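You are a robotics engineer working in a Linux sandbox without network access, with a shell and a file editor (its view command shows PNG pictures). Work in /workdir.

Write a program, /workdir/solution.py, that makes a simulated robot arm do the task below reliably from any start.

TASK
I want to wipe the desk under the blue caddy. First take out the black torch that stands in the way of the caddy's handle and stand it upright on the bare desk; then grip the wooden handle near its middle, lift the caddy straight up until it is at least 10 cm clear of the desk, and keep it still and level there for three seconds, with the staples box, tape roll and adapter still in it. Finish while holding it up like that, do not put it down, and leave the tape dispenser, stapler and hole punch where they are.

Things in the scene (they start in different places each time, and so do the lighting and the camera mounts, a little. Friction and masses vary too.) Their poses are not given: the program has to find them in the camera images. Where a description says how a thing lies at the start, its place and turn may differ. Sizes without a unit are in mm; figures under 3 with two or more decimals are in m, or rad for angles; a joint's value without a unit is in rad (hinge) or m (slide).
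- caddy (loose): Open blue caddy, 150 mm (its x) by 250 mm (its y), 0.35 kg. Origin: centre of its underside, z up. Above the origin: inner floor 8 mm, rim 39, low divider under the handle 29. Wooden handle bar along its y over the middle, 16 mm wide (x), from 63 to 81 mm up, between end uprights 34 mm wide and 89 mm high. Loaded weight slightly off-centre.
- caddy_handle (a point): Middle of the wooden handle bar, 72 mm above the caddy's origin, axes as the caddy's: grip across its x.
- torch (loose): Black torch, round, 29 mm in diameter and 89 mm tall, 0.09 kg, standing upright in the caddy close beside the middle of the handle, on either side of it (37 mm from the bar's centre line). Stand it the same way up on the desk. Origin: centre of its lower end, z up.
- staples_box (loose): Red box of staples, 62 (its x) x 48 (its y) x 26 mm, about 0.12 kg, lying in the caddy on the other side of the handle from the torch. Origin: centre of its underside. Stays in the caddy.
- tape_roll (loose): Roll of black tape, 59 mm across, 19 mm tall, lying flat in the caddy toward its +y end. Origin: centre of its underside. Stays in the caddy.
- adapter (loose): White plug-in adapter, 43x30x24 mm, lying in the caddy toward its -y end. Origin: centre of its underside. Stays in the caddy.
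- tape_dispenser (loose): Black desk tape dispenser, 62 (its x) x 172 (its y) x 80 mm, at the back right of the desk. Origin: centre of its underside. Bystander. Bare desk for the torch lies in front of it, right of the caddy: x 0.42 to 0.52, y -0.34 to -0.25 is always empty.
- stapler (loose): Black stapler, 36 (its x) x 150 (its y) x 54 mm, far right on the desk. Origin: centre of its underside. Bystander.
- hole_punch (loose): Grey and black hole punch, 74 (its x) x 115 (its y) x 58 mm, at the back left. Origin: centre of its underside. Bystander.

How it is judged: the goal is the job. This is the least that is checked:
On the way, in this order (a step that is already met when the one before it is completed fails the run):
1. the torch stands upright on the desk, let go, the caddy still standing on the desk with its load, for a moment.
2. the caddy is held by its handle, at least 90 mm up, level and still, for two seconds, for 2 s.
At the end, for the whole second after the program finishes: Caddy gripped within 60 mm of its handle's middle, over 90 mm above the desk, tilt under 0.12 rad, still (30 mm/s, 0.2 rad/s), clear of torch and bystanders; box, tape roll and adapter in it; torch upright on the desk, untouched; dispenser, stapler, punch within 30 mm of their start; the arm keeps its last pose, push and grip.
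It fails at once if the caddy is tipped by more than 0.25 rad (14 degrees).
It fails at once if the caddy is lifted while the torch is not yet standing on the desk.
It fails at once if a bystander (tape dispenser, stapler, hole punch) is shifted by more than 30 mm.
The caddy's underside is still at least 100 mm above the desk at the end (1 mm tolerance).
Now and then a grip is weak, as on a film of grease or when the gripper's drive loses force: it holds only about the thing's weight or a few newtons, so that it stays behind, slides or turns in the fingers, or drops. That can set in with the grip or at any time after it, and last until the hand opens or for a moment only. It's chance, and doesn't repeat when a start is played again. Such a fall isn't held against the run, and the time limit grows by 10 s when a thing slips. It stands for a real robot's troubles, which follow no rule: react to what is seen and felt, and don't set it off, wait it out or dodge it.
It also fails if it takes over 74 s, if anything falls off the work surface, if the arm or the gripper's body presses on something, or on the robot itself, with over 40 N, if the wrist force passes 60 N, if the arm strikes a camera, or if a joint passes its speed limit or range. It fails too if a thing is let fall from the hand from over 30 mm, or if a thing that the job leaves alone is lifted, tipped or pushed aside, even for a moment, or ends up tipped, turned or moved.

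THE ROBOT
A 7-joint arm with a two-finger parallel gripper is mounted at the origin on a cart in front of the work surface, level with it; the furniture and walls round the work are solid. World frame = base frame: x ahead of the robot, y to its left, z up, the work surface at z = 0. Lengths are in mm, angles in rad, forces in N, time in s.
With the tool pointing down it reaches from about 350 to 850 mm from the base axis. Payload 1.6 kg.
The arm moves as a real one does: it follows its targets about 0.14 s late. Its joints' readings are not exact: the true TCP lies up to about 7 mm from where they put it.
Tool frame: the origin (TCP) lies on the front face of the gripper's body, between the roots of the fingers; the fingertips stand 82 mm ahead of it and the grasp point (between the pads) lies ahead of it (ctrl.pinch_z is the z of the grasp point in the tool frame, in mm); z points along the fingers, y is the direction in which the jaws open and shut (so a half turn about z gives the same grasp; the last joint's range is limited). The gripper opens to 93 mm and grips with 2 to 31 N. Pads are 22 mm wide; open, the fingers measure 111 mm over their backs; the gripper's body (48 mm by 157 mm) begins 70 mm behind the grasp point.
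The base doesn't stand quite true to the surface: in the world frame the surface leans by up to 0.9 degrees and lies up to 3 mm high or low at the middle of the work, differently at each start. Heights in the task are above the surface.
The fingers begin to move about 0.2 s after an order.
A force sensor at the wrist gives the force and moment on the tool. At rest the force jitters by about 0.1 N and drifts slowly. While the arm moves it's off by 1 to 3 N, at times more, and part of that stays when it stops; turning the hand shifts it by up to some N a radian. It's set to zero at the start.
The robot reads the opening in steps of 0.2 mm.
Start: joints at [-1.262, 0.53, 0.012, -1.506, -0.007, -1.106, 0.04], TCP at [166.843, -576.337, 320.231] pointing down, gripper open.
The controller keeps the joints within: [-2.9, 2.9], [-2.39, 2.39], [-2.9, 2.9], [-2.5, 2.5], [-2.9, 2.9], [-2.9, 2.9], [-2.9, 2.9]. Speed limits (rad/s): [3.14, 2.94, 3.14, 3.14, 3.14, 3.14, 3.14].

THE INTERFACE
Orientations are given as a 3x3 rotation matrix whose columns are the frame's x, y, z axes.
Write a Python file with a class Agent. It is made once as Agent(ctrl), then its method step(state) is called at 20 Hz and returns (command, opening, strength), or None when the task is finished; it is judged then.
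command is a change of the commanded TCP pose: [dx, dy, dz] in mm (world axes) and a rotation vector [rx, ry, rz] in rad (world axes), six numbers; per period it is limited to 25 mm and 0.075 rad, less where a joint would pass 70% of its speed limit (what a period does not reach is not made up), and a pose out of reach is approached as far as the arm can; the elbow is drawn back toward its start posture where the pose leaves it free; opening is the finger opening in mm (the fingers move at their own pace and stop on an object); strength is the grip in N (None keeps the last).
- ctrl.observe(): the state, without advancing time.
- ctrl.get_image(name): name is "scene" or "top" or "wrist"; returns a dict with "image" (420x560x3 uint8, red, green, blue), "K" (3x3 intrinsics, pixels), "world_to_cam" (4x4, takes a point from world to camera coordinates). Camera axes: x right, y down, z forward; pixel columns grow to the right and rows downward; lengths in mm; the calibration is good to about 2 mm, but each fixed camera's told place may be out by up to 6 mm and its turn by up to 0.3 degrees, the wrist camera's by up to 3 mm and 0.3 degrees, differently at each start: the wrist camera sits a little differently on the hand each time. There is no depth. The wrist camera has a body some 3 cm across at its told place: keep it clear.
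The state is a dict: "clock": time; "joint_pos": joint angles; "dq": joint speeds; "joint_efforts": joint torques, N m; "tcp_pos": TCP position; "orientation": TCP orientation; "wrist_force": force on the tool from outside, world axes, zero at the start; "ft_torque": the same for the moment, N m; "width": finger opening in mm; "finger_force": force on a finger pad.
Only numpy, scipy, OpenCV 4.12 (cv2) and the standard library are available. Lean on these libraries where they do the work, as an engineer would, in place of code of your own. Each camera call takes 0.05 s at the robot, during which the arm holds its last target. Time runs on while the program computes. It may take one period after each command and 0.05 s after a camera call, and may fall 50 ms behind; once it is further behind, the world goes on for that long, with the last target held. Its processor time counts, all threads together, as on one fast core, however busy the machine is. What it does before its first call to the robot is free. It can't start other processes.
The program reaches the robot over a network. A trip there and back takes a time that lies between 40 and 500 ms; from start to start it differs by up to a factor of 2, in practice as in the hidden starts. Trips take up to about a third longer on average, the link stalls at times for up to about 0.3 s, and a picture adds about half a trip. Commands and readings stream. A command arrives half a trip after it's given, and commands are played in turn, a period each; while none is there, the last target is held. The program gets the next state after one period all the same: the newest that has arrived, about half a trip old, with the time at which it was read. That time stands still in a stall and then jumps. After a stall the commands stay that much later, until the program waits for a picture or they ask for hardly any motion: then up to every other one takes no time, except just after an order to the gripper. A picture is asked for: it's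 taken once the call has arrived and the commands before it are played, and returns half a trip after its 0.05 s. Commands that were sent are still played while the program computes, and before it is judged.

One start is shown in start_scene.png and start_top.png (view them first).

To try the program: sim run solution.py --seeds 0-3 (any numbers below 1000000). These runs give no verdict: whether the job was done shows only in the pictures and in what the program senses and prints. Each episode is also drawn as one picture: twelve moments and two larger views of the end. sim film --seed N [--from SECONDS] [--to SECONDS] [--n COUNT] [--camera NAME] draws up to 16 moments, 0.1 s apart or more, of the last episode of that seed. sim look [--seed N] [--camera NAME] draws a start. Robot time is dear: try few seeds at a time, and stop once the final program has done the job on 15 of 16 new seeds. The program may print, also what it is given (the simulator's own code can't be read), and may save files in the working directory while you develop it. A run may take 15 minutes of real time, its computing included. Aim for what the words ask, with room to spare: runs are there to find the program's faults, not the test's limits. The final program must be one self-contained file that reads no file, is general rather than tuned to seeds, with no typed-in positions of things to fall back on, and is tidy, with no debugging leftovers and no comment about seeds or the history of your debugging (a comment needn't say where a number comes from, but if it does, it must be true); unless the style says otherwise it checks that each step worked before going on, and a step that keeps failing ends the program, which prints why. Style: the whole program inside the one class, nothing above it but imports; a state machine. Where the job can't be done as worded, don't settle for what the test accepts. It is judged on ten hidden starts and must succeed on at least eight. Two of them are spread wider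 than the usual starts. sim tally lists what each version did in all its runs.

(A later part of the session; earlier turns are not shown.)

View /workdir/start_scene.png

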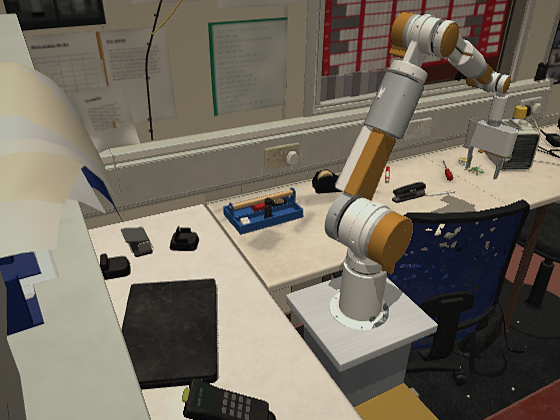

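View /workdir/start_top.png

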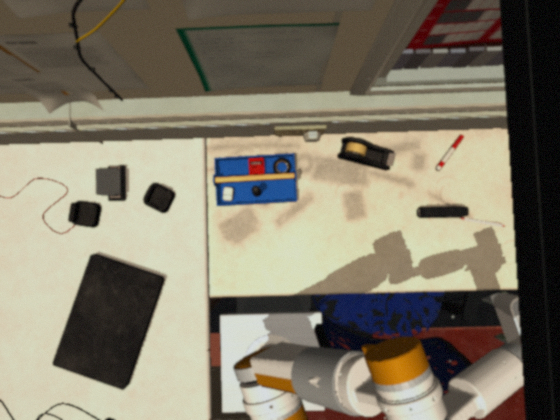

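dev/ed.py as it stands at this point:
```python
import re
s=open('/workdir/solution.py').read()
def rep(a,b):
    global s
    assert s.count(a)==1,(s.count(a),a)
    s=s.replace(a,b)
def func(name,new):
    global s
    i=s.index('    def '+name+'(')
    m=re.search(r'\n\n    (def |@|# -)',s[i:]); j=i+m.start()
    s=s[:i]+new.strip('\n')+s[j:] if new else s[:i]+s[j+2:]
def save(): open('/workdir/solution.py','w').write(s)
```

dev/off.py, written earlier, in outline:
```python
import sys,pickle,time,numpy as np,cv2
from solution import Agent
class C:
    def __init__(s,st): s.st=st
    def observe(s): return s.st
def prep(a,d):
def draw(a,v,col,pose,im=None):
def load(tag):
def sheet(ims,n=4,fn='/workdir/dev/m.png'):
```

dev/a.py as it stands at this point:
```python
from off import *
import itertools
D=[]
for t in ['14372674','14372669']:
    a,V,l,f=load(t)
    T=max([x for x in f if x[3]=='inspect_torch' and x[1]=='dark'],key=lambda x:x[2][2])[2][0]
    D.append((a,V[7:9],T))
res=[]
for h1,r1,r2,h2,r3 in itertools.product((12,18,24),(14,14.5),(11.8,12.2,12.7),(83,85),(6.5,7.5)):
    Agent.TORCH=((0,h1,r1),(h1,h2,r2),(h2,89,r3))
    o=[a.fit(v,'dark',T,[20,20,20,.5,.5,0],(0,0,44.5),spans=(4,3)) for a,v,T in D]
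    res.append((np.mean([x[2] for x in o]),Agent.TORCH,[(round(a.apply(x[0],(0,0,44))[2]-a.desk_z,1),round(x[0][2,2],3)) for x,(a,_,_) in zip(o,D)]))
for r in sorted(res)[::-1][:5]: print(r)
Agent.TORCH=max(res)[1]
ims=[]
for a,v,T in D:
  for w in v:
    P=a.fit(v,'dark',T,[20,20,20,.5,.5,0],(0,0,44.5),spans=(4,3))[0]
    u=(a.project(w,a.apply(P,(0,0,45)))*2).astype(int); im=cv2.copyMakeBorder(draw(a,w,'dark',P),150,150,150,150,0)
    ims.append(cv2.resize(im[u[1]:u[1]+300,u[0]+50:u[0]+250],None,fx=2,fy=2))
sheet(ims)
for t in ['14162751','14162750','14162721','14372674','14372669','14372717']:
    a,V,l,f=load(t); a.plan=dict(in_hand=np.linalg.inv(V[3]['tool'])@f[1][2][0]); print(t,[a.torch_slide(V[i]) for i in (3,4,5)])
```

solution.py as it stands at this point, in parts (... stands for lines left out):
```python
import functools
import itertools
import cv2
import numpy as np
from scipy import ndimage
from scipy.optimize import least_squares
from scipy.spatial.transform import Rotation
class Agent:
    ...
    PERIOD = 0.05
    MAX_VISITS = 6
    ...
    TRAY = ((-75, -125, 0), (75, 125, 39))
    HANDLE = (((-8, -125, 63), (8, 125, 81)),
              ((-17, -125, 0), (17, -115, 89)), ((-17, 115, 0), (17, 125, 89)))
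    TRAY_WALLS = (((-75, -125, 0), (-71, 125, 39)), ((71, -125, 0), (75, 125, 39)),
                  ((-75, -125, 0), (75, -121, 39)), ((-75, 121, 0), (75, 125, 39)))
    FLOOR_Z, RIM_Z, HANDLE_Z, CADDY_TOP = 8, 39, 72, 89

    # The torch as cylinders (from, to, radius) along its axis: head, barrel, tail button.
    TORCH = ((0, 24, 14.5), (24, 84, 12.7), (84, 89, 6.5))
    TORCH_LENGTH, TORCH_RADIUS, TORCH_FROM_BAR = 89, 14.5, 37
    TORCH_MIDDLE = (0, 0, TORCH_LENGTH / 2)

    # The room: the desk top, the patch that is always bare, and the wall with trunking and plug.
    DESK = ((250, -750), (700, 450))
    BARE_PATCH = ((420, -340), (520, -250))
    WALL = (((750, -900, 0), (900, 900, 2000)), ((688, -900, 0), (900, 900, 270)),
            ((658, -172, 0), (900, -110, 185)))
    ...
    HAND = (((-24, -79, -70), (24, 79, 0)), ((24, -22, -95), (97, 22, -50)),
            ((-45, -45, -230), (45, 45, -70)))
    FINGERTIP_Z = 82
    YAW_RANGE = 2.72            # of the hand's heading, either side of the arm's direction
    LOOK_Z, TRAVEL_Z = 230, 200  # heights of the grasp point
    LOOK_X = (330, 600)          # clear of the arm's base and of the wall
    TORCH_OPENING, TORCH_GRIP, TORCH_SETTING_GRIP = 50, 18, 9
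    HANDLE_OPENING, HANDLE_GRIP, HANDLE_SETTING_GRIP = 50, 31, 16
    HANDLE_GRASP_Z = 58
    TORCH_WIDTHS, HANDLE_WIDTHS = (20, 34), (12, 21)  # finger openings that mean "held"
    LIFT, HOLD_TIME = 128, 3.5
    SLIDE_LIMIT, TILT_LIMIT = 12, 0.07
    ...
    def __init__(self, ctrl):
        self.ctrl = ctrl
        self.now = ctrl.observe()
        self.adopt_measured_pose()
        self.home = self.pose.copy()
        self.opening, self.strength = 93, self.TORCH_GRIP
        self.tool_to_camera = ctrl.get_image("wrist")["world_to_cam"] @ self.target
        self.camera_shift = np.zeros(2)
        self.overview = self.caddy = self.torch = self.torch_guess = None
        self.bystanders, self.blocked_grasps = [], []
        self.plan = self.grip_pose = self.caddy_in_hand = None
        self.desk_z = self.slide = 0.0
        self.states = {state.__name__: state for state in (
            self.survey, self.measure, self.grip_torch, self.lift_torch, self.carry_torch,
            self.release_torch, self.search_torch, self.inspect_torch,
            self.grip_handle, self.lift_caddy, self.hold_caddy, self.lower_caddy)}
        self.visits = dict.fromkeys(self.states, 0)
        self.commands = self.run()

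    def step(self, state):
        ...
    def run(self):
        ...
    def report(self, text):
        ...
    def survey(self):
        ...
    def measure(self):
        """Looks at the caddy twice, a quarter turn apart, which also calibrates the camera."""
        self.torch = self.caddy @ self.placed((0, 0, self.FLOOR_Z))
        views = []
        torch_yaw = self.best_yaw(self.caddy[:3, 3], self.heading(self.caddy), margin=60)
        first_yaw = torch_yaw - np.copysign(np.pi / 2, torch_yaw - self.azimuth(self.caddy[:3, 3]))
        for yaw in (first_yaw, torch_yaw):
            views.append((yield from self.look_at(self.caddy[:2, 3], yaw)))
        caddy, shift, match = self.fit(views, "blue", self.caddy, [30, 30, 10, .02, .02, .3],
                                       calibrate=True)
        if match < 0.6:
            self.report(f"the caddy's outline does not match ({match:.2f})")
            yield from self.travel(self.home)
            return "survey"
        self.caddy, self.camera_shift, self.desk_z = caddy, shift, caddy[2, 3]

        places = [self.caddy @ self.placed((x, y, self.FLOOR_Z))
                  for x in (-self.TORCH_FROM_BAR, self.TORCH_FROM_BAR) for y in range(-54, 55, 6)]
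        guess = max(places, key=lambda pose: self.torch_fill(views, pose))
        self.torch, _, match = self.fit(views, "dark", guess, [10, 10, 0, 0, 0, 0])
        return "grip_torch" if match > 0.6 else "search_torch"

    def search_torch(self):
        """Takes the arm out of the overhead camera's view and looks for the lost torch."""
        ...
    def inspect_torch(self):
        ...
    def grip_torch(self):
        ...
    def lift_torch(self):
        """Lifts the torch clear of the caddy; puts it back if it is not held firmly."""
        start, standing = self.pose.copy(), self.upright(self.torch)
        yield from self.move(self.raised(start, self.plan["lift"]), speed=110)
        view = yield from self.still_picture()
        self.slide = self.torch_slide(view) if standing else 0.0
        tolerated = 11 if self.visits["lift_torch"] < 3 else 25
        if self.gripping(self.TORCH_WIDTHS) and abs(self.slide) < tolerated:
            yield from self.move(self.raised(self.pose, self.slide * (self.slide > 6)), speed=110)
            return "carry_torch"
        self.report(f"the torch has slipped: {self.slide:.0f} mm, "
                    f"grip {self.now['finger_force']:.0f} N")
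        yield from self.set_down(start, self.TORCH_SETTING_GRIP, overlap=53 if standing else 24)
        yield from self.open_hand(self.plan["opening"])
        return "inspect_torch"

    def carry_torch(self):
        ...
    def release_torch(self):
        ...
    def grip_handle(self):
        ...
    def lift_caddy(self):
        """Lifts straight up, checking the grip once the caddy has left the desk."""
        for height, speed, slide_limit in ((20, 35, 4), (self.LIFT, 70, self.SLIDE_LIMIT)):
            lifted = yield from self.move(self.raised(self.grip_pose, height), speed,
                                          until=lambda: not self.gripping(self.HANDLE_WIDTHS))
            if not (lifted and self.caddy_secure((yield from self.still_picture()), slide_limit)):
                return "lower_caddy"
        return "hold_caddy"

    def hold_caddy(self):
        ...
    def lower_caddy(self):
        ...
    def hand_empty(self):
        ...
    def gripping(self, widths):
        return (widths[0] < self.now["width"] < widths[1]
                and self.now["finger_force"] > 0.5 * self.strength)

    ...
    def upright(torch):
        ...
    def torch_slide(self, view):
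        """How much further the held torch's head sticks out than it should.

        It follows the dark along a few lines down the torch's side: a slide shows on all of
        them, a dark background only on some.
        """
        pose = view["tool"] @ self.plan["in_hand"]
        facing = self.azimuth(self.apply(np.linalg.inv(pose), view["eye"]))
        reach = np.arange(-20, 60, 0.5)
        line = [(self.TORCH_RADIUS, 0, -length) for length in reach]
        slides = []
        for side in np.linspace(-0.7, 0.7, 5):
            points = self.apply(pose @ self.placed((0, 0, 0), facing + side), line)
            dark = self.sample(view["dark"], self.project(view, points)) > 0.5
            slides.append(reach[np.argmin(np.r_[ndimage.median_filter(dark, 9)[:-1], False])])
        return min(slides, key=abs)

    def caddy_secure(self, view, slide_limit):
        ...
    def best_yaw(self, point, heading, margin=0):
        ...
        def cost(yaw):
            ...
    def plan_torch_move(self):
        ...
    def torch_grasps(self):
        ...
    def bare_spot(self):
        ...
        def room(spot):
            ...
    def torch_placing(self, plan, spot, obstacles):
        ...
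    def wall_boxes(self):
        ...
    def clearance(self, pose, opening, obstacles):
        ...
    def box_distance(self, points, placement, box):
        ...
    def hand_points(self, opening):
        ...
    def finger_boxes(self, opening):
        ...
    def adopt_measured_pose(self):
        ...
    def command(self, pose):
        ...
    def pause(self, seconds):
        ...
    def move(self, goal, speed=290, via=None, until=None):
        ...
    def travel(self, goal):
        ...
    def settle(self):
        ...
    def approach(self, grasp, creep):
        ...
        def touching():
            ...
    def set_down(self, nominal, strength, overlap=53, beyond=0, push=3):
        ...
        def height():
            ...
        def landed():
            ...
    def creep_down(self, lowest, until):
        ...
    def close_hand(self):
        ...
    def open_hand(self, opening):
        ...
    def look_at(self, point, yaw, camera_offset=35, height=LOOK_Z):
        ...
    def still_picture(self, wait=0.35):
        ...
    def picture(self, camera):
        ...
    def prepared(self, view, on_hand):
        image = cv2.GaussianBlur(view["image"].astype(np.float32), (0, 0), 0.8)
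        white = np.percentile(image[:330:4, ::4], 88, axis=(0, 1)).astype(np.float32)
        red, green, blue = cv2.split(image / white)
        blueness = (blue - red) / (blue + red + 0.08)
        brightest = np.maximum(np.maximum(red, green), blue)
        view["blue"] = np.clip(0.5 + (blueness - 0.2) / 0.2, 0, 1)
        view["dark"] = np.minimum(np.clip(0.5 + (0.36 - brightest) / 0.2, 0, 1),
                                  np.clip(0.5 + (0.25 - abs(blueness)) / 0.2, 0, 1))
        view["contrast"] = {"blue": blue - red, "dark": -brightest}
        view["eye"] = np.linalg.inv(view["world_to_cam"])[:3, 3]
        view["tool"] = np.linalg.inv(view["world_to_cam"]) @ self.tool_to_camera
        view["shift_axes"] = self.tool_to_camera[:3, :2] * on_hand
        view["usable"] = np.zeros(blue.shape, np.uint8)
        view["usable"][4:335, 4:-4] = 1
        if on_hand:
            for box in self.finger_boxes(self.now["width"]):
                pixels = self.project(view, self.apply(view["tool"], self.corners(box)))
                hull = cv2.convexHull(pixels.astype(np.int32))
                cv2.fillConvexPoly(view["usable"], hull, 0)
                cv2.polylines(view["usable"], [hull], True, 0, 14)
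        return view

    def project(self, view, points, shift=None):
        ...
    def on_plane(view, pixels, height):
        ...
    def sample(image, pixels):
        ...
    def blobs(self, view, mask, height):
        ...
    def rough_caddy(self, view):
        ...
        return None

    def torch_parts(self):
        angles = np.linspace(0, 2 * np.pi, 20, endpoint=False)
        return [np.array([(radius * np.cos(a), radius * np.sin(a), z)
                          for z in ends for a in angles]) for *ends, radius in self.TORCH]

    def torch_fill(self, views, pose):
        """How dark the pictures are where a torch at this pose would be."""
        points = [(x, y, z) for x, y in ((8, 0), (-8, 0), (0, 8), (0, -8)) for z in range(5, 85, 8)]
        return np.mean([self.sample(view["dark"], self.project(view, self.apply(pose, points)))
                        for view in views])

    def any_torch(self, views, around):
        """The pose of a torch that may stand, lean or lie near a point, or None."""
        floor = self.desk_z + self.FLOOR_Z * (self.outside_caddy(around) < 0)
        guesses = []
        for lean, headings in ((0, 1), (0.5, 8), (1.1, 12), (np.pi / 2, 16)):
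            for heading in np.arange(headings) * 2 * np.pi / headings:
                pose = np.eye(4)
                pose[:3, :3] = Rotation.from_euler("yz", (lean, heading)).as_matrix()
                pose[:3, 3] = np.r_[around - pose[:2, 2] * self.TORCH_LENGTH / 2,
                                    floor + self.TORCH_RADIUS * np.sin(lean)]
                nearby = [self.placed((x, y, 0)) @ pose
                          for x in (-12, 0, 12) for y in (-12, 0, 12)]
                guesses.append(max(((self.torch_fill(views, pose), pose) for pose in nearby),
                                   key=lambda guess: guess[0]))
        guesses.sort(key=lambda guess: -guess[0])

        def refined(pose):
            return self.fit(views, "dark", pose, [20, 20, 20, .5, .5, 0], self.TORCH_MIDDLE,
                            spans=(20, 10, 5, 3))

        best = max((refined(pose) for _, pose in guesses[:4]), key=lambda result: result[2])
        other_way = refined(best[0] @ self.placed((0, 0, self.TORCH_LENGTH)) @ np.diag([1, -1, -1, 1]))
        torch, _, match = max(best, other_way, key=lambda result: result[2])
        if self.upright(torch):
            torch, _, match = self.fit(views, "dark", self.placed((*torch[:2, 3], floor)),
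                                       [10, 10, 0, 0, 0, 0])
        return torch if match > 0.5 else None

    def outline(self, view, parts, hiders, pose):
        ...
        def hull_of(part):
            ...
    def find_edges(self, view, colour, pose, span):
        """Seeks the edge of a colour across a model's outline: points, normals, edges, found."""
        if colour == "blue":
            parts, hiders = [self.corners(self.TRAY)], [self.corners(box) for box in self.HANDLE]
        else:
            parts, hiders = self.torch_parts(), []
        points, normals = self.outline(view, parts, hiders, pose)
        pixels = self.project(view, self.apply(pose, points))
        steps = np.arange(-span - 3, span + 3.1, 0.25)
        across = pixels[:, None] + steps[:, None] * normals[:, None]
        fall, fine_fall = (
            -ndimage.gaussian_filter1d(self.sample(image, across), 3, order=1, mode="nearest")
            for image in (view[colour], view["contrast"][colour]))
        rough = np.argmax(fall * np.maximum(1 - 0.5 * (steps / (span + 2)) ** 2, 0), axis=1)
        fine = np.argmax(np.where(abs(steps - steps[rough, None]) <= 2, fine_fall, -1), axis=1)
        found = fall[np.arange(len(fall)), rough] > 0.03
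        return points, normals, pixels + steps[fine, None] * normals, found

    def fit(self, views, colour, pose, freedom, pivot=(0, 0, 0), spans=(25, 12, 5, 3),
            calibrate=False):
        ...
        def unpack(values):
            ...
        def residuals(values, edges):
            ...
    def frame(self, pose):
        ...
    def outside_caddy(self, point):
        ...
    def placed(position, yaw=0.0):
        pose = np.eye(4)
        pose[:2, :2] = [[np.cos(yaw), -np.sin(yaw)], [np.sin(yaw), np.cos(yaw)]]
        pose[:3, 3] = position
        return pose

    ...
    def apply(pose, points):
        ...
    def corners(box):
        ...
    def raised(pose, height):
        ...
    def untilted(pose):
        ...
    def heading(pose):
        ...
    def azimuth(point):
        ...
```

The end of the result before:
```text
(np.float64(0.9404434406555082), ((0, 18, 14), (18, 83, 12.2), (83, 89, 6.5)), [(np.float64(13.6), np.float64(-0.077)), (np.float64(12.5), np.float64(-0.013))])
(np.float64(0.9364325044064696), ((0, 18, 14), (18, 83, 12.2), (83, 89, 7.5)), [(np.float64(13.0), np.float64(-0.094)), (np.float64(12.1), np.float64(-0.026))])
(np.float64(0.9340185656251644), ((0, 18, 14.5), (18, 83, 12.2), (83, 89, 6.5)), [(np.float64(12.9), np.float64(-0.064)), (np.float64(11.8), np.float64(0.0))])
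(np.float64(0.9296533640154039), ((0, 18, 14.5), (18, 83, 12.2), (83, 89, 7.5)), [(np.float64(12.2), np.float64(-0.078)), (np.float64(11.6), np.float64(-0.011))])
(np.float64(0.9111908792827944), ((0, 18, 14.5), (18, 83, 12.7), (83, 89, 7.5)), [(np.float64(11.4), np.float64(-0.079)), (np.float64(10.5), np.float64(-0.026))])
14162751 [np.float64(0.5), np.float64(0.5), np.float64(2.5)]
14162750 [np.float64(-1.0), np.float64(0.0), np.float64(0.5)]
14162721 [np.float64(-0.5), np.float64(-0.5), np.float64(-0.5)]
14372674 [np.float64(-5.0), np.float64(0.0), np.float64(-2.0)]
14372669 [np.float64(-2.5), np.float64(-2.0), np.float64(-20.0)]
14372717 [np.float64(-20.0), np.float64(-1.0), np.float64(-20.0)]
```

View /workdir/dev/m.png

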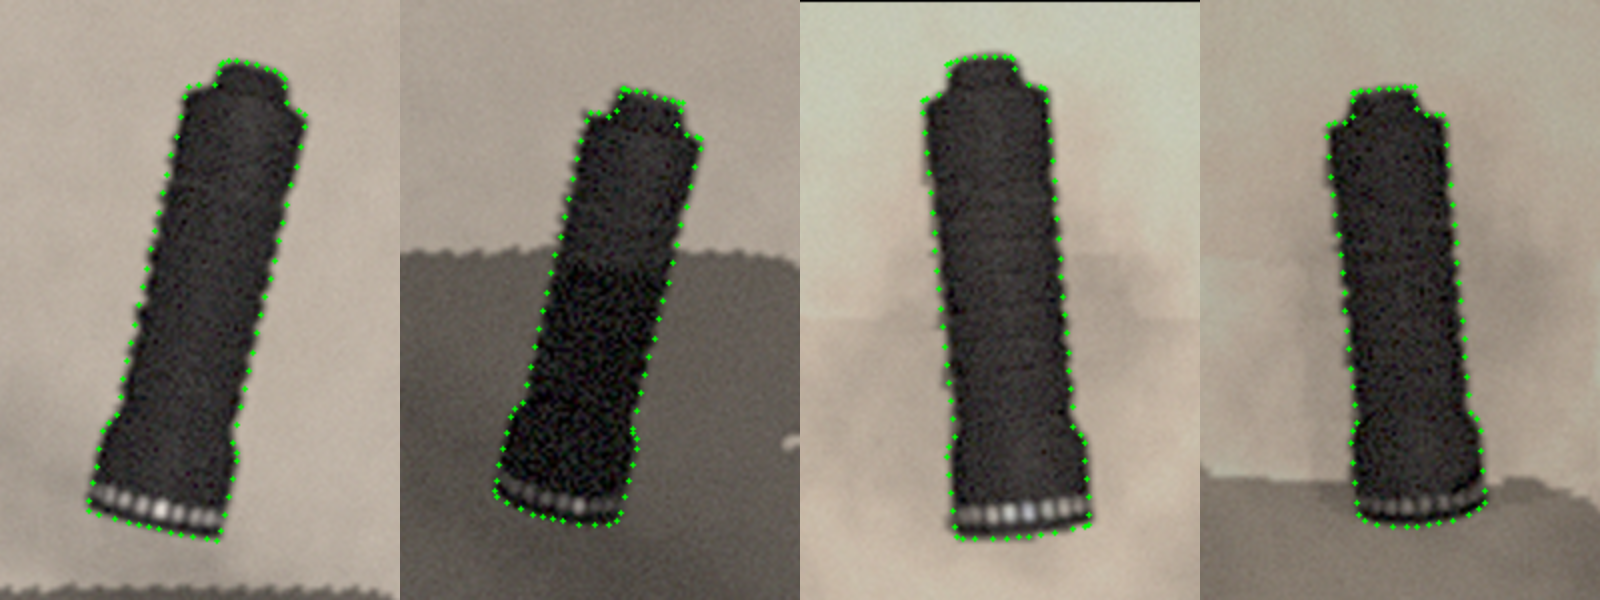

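```bash
cd /workdir/dev; python3 - <<'E'
from ed import *
rep('((0, 24, 14.5), (24, 84, 12.7), (84, 89, 6.5))','((0, 18, 14.2), (18, 83, 12.2), (83, 89, 6.8))')
rep('''                                       [10, 10, 0, 0, 0, 0])
''','''                                       [10, 10, 0, 0, 0, 0])
        elif abs(torch[2, 2]) < 0.15 and self.outside_caddy(around) > 20:
            middle = np.r_[self.apply(torch, self.TORCH_MIDDLE)[:2], floor + self.TORCH_RADIUS]
            torch = self.torch_pose(middle, self.azimuth(torch[:2, 2]), np.pi / 2)
''')
rep('''                pose = np.eye(4)
                pose[:3, :3] = Rotation.from_euler("yz", (lean, heading)).as_matrix()
                pose[:3, 3] = np.r_[around - pose[:2, 2] * self.TORCH_LENGTH / 2,
                                    floor + self.TORCH_RADIUS * np.sin(lean)]
''','''                height = self.TORCH_RADIUS * np.sin(lean) + self.TORCH_LENGTH / 2 * np.cos(lean)
                pose = self.torch_pose((*around, floor + height), heading, lean)
''')
rep('''    def torch_fill(''','''    def torch_pose(self, middle, heading, lean):
        pose = self.placed(middle)
        pose[:3, :3] = Rotation.from_euler("yz", (lean, heading)).as_matrix()
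        return pose @ self.placed(np.negative(self.TORCH_MIDDLE))

    def torch_fill(''')
save()
E
cat > drop2.py <<'E'

Logged=Agent
class Agent(Logged):
    """dev only: lets go of the torch over the caddy, later loosens the grip on the caddy"""
    n1=0;n2=0
    def command(s,pose):
        if s.cur=='carry_torch':
            s.n1+=1
            if s.n1==2: s.opening=60
            if s.n1==12: s.opening=0
        if s.cur=='hold_caddy':
            s.n2+=1
            if s.n2==2: s.strength=WEAK
        return super().command(pose)
E
cd ..; (cat solution.py dev/wrap.py dev/drop2.py; echo "WEAK=3") > dev/td.py; sim run dev/td.py --seeds 4,6,7
```

```text
seed 4: ran (46.97 s, 1.18 s of it while the program computed)
  peaks (forces smoothed over 0.04 s; joint_speed as a share of its limit): {'wrist_N': 21.28, 'joint_speed': 0.63}
  printed:
    tag 14579390
      0.1 s  survey
      0.3 s  measure
            fit blue [525.68  15.03  -2.29] [ 0.01 -0.    1.  ] [1.37 0.31] 0.99
            fit dark [553.75  39.72   5.49] [ 0.01 -0.    1.  ]  0.94
      5.7 s  grip_torch
            plan [553.75  39.72  53.29  -2.47   0.  ] [ 494.61 -274.82   45.51   -2.71    0.  ] 50 True 106
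      9.1 s  lift_torch
            slide 0.0 28.712 13.2
     10.7 s  carry_torch
            slide -20.0 0.388 0.0
     12.8 s  the torch has dropped
     12.8 s  search_torch
     15.6 s  inspect_torch
            any (array([551.12,  22.7 ,   5.71]), array([0., 0., 1.])) [np.float64(0.44), np.float64(0.35), np.float64(0.39), np.float64(0.63), np.float64(0.85)]
     19.6 s  grip_torch
            plan [550.32  22.07  53.56  -2.47   0.1 ] [ 494.08 -275.43   45.56   -2.71    0.1 ] 50 True 106
     24.8 s  lift_torch
            slide 0.5 28.517999999999997 18.0
     26.3 s  carry_torch
            slide 0.5 28.517999999999997 18.0
     28.3 s  release_torch
            fit dark [ 494.52 -275.02    1.98] [0. 0. 1.]  0.99
     32.0 s  grip_handle
            fit blue [525.7   15.11  -2.15] [ 0.01 -0.    1.  ]  1.0
            fit blue [525.09  14.64  -2.01] [ 0.01 -0.    1.  ]  1.0
     37.9 s  lift_caddy
            fit blue [525.17  14.81  17.91] [ 0.01 -0.    1.  ]  1.0
            fit blue [525.08  14.78 125.87] [ 0.01 -0.    1.  ]  1.0
     41.2 s  hold_caddy
     42.0 s  the caddy has slid by 2 mm
     45.5 s  done: the caddy is held up, level and still
            end slide 1.7 z 126.5 Fz -5.8 ff 3.0 [-0.01 -0.03  1.  ]
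seed 6: ran (52.45 s, 0.57 s of it while the program computed)
  peaks (forces smoothed over 0.04 s; joint_speed as a share of its limit): {'wrist_N': 18.18, 'joint_speed': 0.43}
  printed:
    tag 14580570
      0.1 s  survey
      0.2 s  measure
            fit blue [452.62   7.15   2.54] [ 0.02 -0.01  1.  ] [ 1.5  -0.74] 1.0
            fit dark [478.7  -19.94   9.92] [ 0.02 -0.01  1.  ]  0.97
      5.6 s  grip_torch
            plan [478.7  -19.94  57.72  -0.64   0.  ] [ 469.54 -294.36   50.35   -1.16    0.  ] 50 True 57
      9.1 s  lift_torch
            slide -0.5 28.517999999999997 18.0
     10.1 s  carry_torch
            slide -20.0 0.388 0.0
     11.9 s  the torch has dropped
     11.9 s  search_torch
     14.6 s  inspect_torch
            any (array([479.03, -39.28,  10.54]), array([0., 0., 1.])) [np.float64(0.42), np.float64(0.26), np.float64(0.41), np.float64(0.55), np.float64(0.95)]
     18.4 s  grip_torch
            plan [479.03 -39.28  58.34  -0.64   0.  ] [ 470.   -295.     50.34   -1.16    0.  ] 50 True 56
     23.7 s  lift_torch
            slide -3.5 28.517999999999997 18.0
     24.7 s  carry_torch
            slide -2.0 28.517999999999997 18.0
     26.5 s  release_torch
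            fit dark [ 470.13 -293.51   -1.08] [0. 0. 1.]  0.96
     30.1 s  grip_handle
            fit blue [452.6    7.13   2.64] [ 0.02 -0.01  1.  ]  1.0
            fit blue [453.13   6.74   2.98] [ 0.02 -0.01  1.  ]  1.0
     36.2 s  lift_caddy
            fit blue [452.92   6.65  22.92] [ 0.02 -0.    1.  ]  0.99
            fit blue [452.87   6.49 130.66] [ 0.02 -0.    1.  ]  0.99
     39.3 s  hold_caddy
     39.5 s  the caddy has slid by 2 mm
     39.7 s  the caddy has slipped: 25 mm, 0.07 rad, grip 0 N, outline match 0.99
     39.7 s  lower_caddy
     40.2 s  grip_handle
            fit blue [454.86   8.09   2.63] [ 0.02 -0.    1.  ]  1.0
            fit blue [455.1    7.94   2.92] [ 0.02 -0.01  1.  ]  1.0
     44.4 s  lift_caddy
            fit blue [455.4    7.71  23.02] [ 0.01 -0.    1.  ]  0.99
            fit blue [455.17   7.63 130.54] [ 0.02 -0.    1.  ]  0.99
     47.5 s  hold_caddy
     51.1 s  done: the caddy is held up, level and still
            end slide 0.1 z 128.3 Fz -6.2 ff 31.0 [ 0.01 -0.    1.  ]
seed 7: ran (60.58 s, 0.99 s of it while the program computed)
  peaks (forces smoothed over 0.04 s; joint_speed as a share of its limit): {'wrist_N': 12.4, 'joint_speed': 0.42}
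  printed:
    tag 14581592
      0.1 s  survey
      0.2 s  measure
            fit blue [498.78  55.34   0.58] [-0.   -0.01  1.  ] [1.81 0.72] 0.99
            fit dark [482.05  89.06   9.07] [-0.   -0.01  1.  ]  0.98
      5.4 s  grip_torch
            plan [482.05  89.06  56.87  -0.95   0.  ] [ 445.48 -274.56   48.39   -1.75    0.  ] 50 True 106
      8.7 s  lift_torch
            slide 0.0 28.517999999999997 18.0
     10.2 s  carry_torch
            slide 13.0 0.388 0.0
     12.7 s  the torch has dropped
     12.7 s  search_torch
     15.3 s  inspect_torch
            any (array([482.4 ,  73.09,   8.58]), array([0., 0., 1.])) [np.float64(0.42), np.float64(0.43), np.float64(0.31), np.float64(0.64), np.float64(0.74)]
     19.4 s  grip_torch
            plan [482.4   73.09  56.38  -0.95   0.  ] [ 445.   -275.     48.38   -1.75    0.  ] 50 True 106
     23.8 s  lift_torch
            slide -1.0 28.517999999999997 18.0
     25.3 s  carry_torch
            slide 19.0 28.517999999999997 18.0
     27.5 s  release_torch
            fit dark [ 445.21 -273.89   -7.53] [0. 0. 1.]  0.88
     33.9 s  grip_handle
            fit blue [498.8   55.33   0.88] [ 0.   -0.01  1.  ]  1.0
            fit blue [499.02  55.02   1.12] [ 0.   -0.01  1.  ]  0.99
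     40.2 s  lift_caddy
            fit blue [498.48  55.17  21.12] [ 0.   -0.02  1.  ]  0.99
            fit blue [498.43  55.07 128.82] [ 0.   -0.01  1.  ]  0.99
     43.4 s  hold_caddy
     44.0 s  the caddy has slipped: 2 mm, 0.08 rad, grip 3 N, outline match 0.99
     44.0 s  lower_caddy
     47.7 s  grip_handle
            fit blue [498.58  56.26   0.91] [ 0.   -0.01  1.  ]  1.0
            fit blue [498.76  56.02   1.17] [ 0.   -0.01  1.  ]  0.99
     52.4 s  lift_caddy
            fit blue [498.77  56.41  21.29] [ 0.   -0.01  1.  ]  0.99
            fit blue [498.76  56.06 128.91] [ 0.   -0.01  1.  ]  0.99
     55.6 s  hold_caddy
     59.2 s  done: the caddy is held up, level and still
            end slide 0.2 z 128.4 Fz -5.8 ff 31.0 [ 0.   -0.01  1.  ]
seed 4 drawn, picture: /workdir/pics/film_12_4.png
seed 6 drawn, picture: /workdir/pics/film_12_6.png
seed 7 drawn, picture: /workdir/pics/film_12_7.png
3 run
```

```bash
cd /workdir/dev; cat > a.py <<'E'
from off import *
import glob
ims=[]
a,V,l,f=load('14581592')
for ii in ((0,6,7,8),(5,10,11,12)):
  for i in ii: ims.append((255*(V[i]['image'][...,::-1]/255.)**.7).astype(np.uint8))
  for i in ii: ims.append(cv2.cvtColor((V[i]['dark']*255).astype(np.uint8),cv2.COLOR_GRAY2BGR))
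sheet(ims)
im=cv2.GaussianBlur(V[11]['image'],(0,0),1.5); print(np.percentile(im[:330],88,axis=(0,1)),im[180:300:6,280])
for fn in sorted(glob.glob('r_*.pkl')):
    p,l,f=pickle.load(open(fn,'rb'))
    for c in ('lift_torch','lift_caddy'):
        x=[s['finger_force'] for s,_,o,cu in l if cu==c and o==0]
        if x: print(fn,c,np.percentile(x,[0,2,10,50]).round(1),end=' ')
    print()
E
python3 a.py
```

View /workdir/dev/m.png

```text
[140. 129. 115.] [[96 86 77]
 [95 86 77]
 [93 83 75]
 [90 81 72]
 [46 40 36]
 [40 36 33]
 [15 14 14]
 [ 7  6  6]
 [ 8  7  7]
 [ 5  5  5]
 [ 7  5  6]
 [ 6  5  6]
 [ 6  6  6]
 [ 5  4  5]
 [ 4  5  4]
 [ 6  5  5]
 [ 5  4  4]
 [ 6  7  6]
 [ 4  5  5]
 [ 6  5  7]]
r_14162721.pkl lift_torch [15. 15. 15. 15.] r_14162721.pkl lift_caddy [31. 31. 31. 31.] 
r_14162750.pkl lift_torch [15. 15. 15. 15.] r_14162750.pkl lift_caddy [31. 31. 31. 31.] 
r_14162751.pkl lift_torch [15. 15. 15. 15.] r_14162751.pkl lift_caddy [31. 31. 31. 31.] 
r_14372669.pkl lift_torch [18. 18. 18. 18.] r_14372669.pkl lift_caddy [31. 31. 31. 31.] 
r_14372674.pkl lift_torch [18. 18. 18. 18.] r_14372674.pkl lift_caddy [31. 31. 31. 31.] 
r_14372717.pkl lift_torch [9. 9. 9. 9.] 
r_14579390.pkl lift_torch [13.2 13.2 13.2 15.6] r_14579390.pkl lift_caddy [31. 31. 31. 31.] 
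r_14580570.pkl lift_torch [18. 18. 18. 18.] r_14580570.pkl lift_caddy [31. 31. 31. 31.] 
r_14581592.pkl lift_torch [18. 18. 18. 18.] r_14581592.pkl lift_caddy [31. 31. 31. 31.]
```

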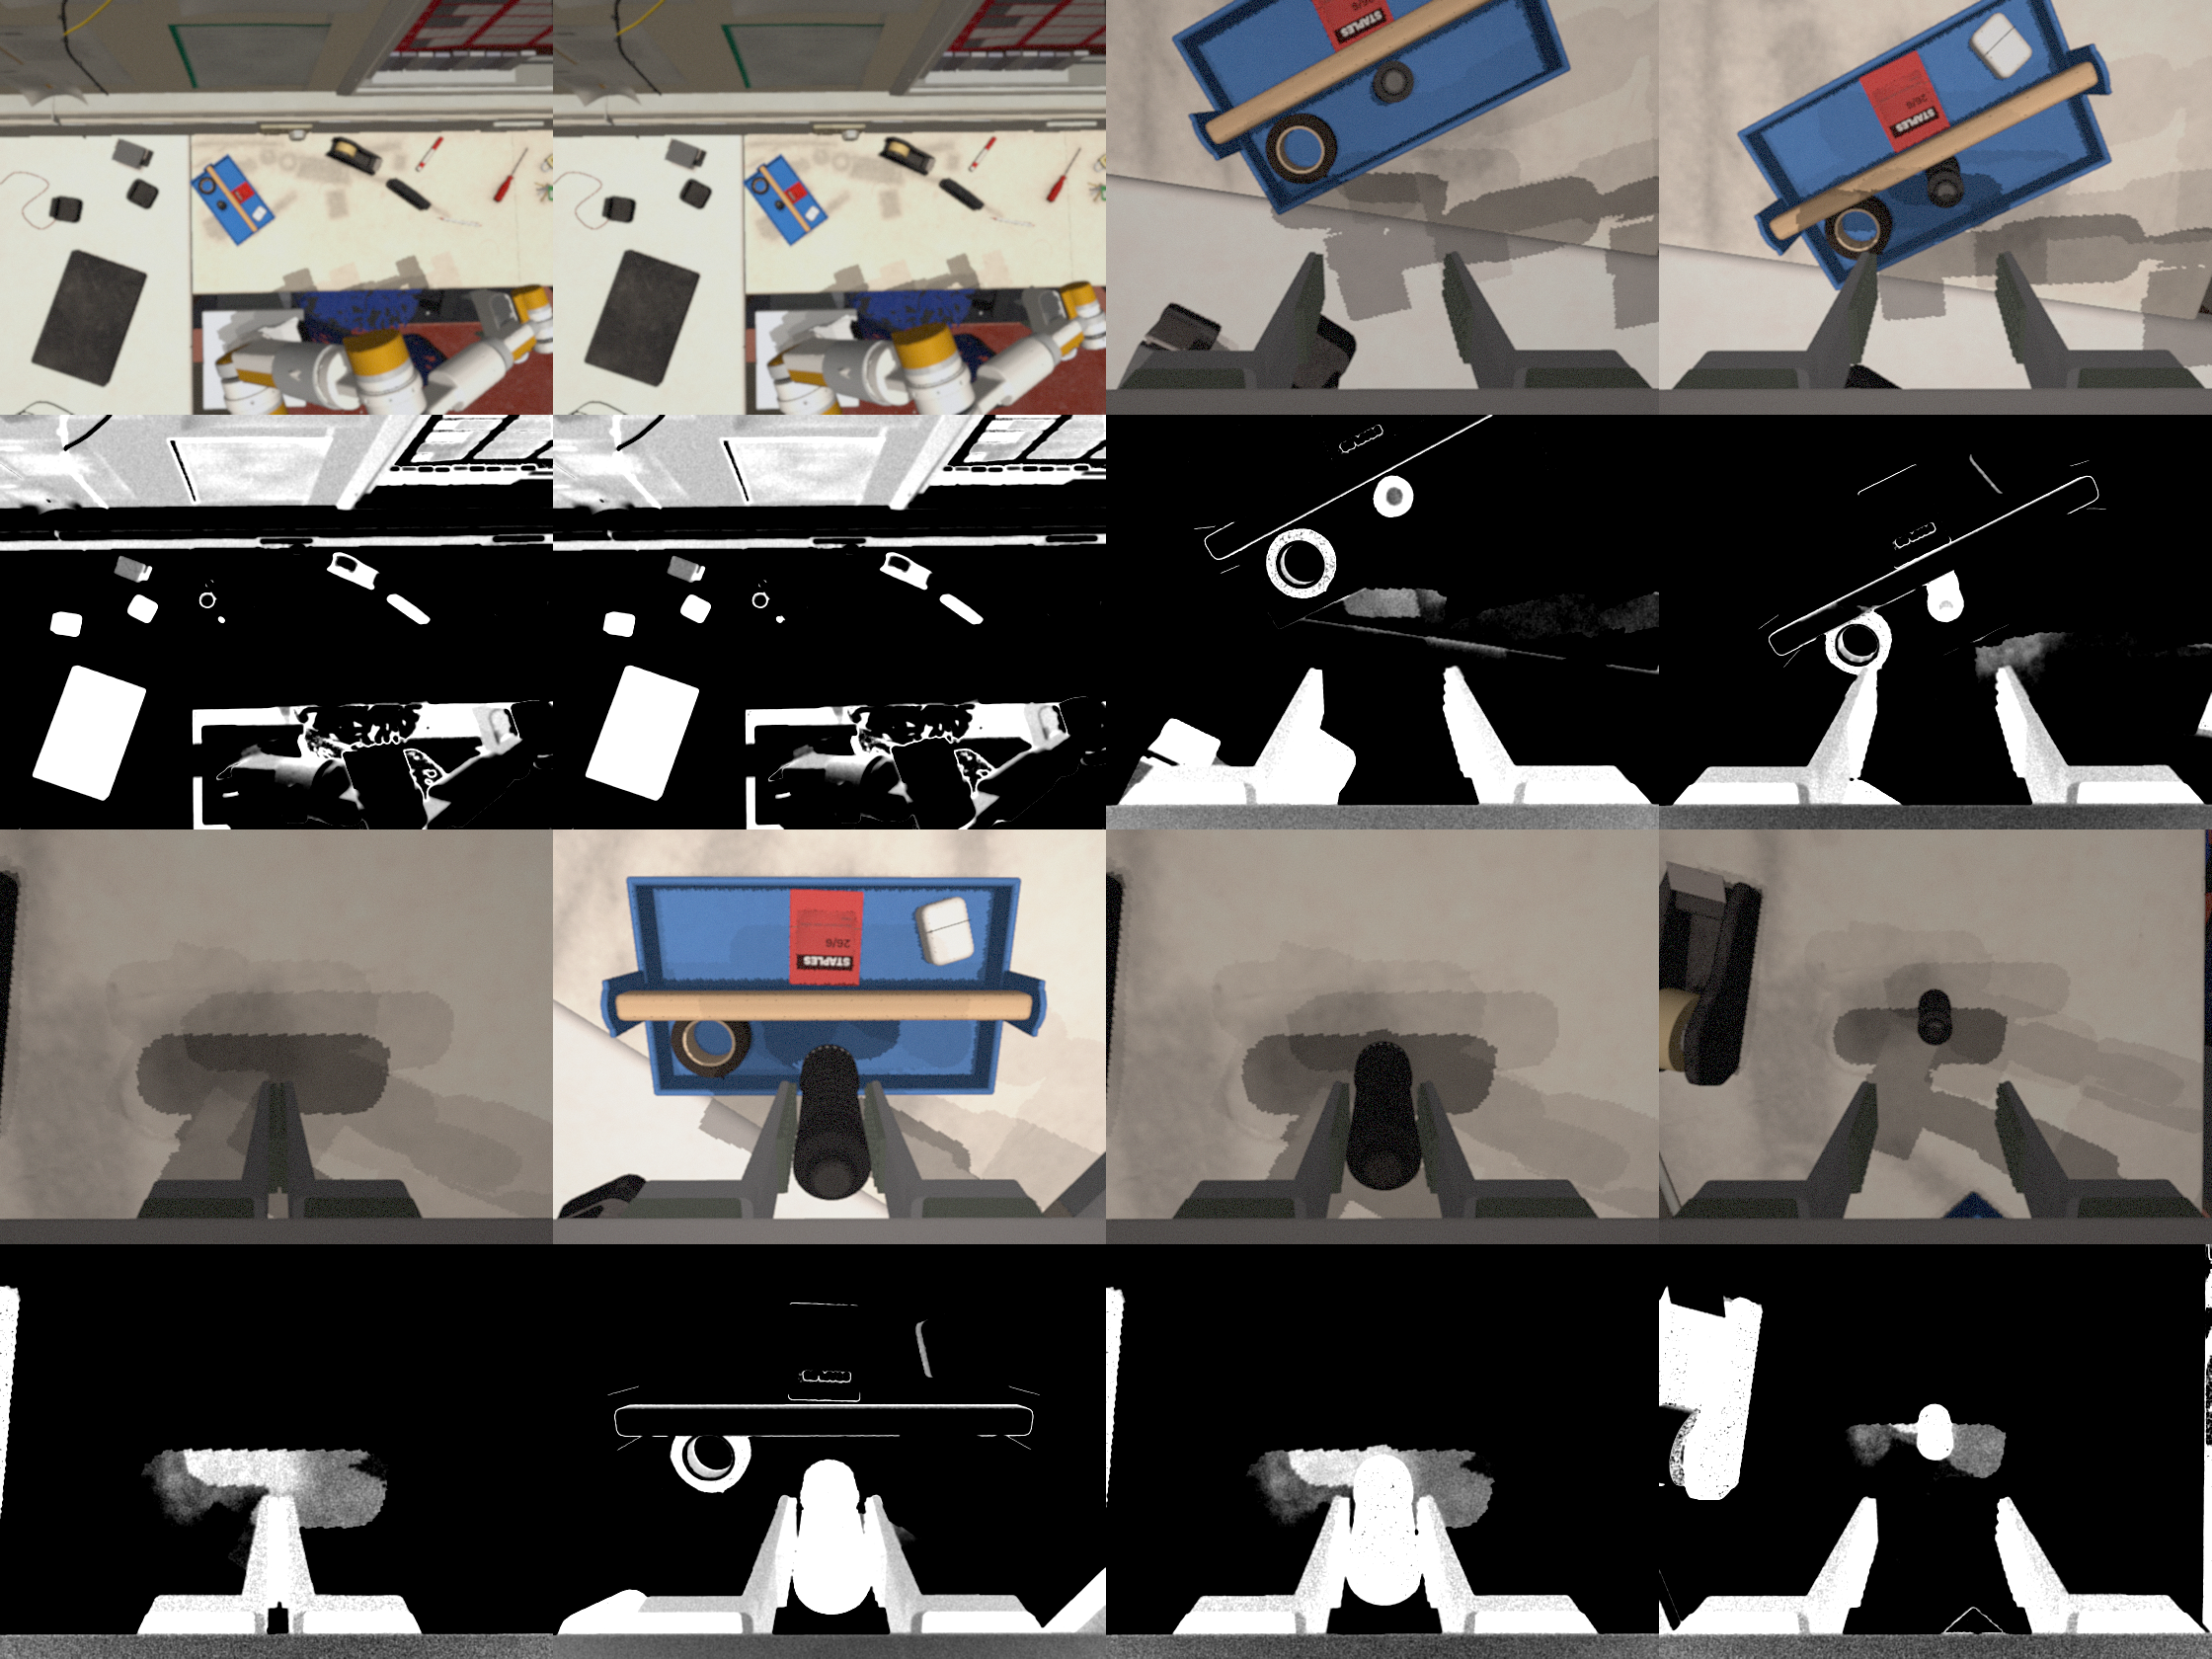

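```bash
cd /workdir/dev; python3 - <<'E'
from ed import *
rep('''        brightest = np.maximum(np.maximum(red, green), blue)
''','''        brightest = np.maximum(np.maximum(red, green), blue)
        black = np.percentile(brightest[::2, ::2], 0.1)
''')
rep('np.clip(0.5 + (0.36 - brightest) / 0.2, 0, 1)','np.clip(1.15 - 2.4 * (brightest - black), 0, 1)')
rep('rough] > 0.03','rough] > 0.02')
rep('self.project(view, points)) > 0.5','self.project(view, points)) > 0.65')
rep('> 0.5 * self.strength','> 0.35 * self.strength')
save()
E
cat > reg.py <<'E'
from off import *
import glob
for fn in sorted(glob.glob('/workdir/dev/r_*.pkl')):
    t=fn[-12:-4]; a,V,l,f=load(t); c=a.caddy; views=V[1:3]
    pl=[c@a.placed((x,y,8)) for x in(-37,37) for y in range(-54,55,6)]
    fl=[a.torch_fill(views,q) for q in pl]; g=pl[np.argmax(fl)]
    T,_,m=a.fit(views,'dark',g,[10,10,0,0,0,0])
    a.plan=dict(in_hand=np.linalg.inv(V[3]['tool'])@T)
    o=[(v['cur'][:4],float(a.torch_slide(v))) for v in V[4:6] if v['st']['width']>20]
    rel=[round(float(a.fit([V[x[0][0]]],'dark',a.placed((*x[2][0][:2,3]+2,a.desk_z)),[10,10,5,0,0,0])[2]),2) for x in f if x[3]=='release_torch']
    srch=[]
    for v in V:
        if v['cur']=='search_torch':
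            before=ndimage.maximum_filter(V[0]['dark'],3)>.5 if (ndimage:=__import__('scipy.ndimage').ndimage) else 0
            srch.append([(c_.round(),s.round()) for c_,s,_ in a.blobs(v,(v['dark']>.5)&~before,14.5) if s.max()>5])
    by=[int(s.max()) for c_,s,_ in a.blobs(V[0],V[0]['dark']>.5,40) if s.max()>50 and a.outside_caddy(c_)>0]
    print(t,'fill %.2f/%.2f'%(max(fl[:19]),max(fl[19:])),(np.linalg.inv(c)@T)[:2,3].round(1),'m %.2f'%m,o,rel,by,srch)
E
python3 reg.py
```

```text
14162721 fill 0.83/0.26 [-40.4 -11.5] m 0.90 [('lift', -0.5), ('carr', -2.0)] [0.96] [142, 85, 157] []
14162750 fill 0.57/0.02 [-36.9  -1.5] m 0.94 [('lift', -5.0), ('carr', -2.5)] [0.94] [143, 78, 155] []
14162751 fill 0.40/0.85 [39.2 26.6] m 0.93 [('lift', -1.5), ('carr', 0.0)] [0.96] [145, 81, 103, 158] []
14372669 fill 0.75/0.20 [-41.6 -15.7] m 0.94 [('lift', -3.5)] [0.96] [141, 78, 152] [[(array([521.,   9.]), array([17., 75.]))]]
14372674 fill 0.03/0.94 [42.4 -7.9] m 0.93 [('lift', 0.0)] [0.95] [134, 79, 157] [[(array([ 458., -152.]), array([78., 17.]))]]
14372717 fill 0.06/0.91 [37.3  2. ] m 0.94 [('lift', -1.5), ('insp', -20.0)] [] [146, 77, 98, 155] []
14579390 fill 0.06/0.91 [37.3  2. ] m 0.94 [('lift', -1.5)] [1.0] [146, 77, 98, 155] [[(array([549.,  26.]), array([16., 22.]))]]
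14580570 fill 0.83/0.24 [-37.    6.1] m 0.97 [('lift', -1.5)] [0.97] [114, 75, 147] [[(array([475., -37.]), array([15., 11.]))]]
14581592 fill 0.07/0.99 [37.3 -5.9] m 0.98 [('lift', 0.0)] [0.96] [146, 81, 53, 157] [[(array([490.,  74.]), array([21., 18.]))]]
```

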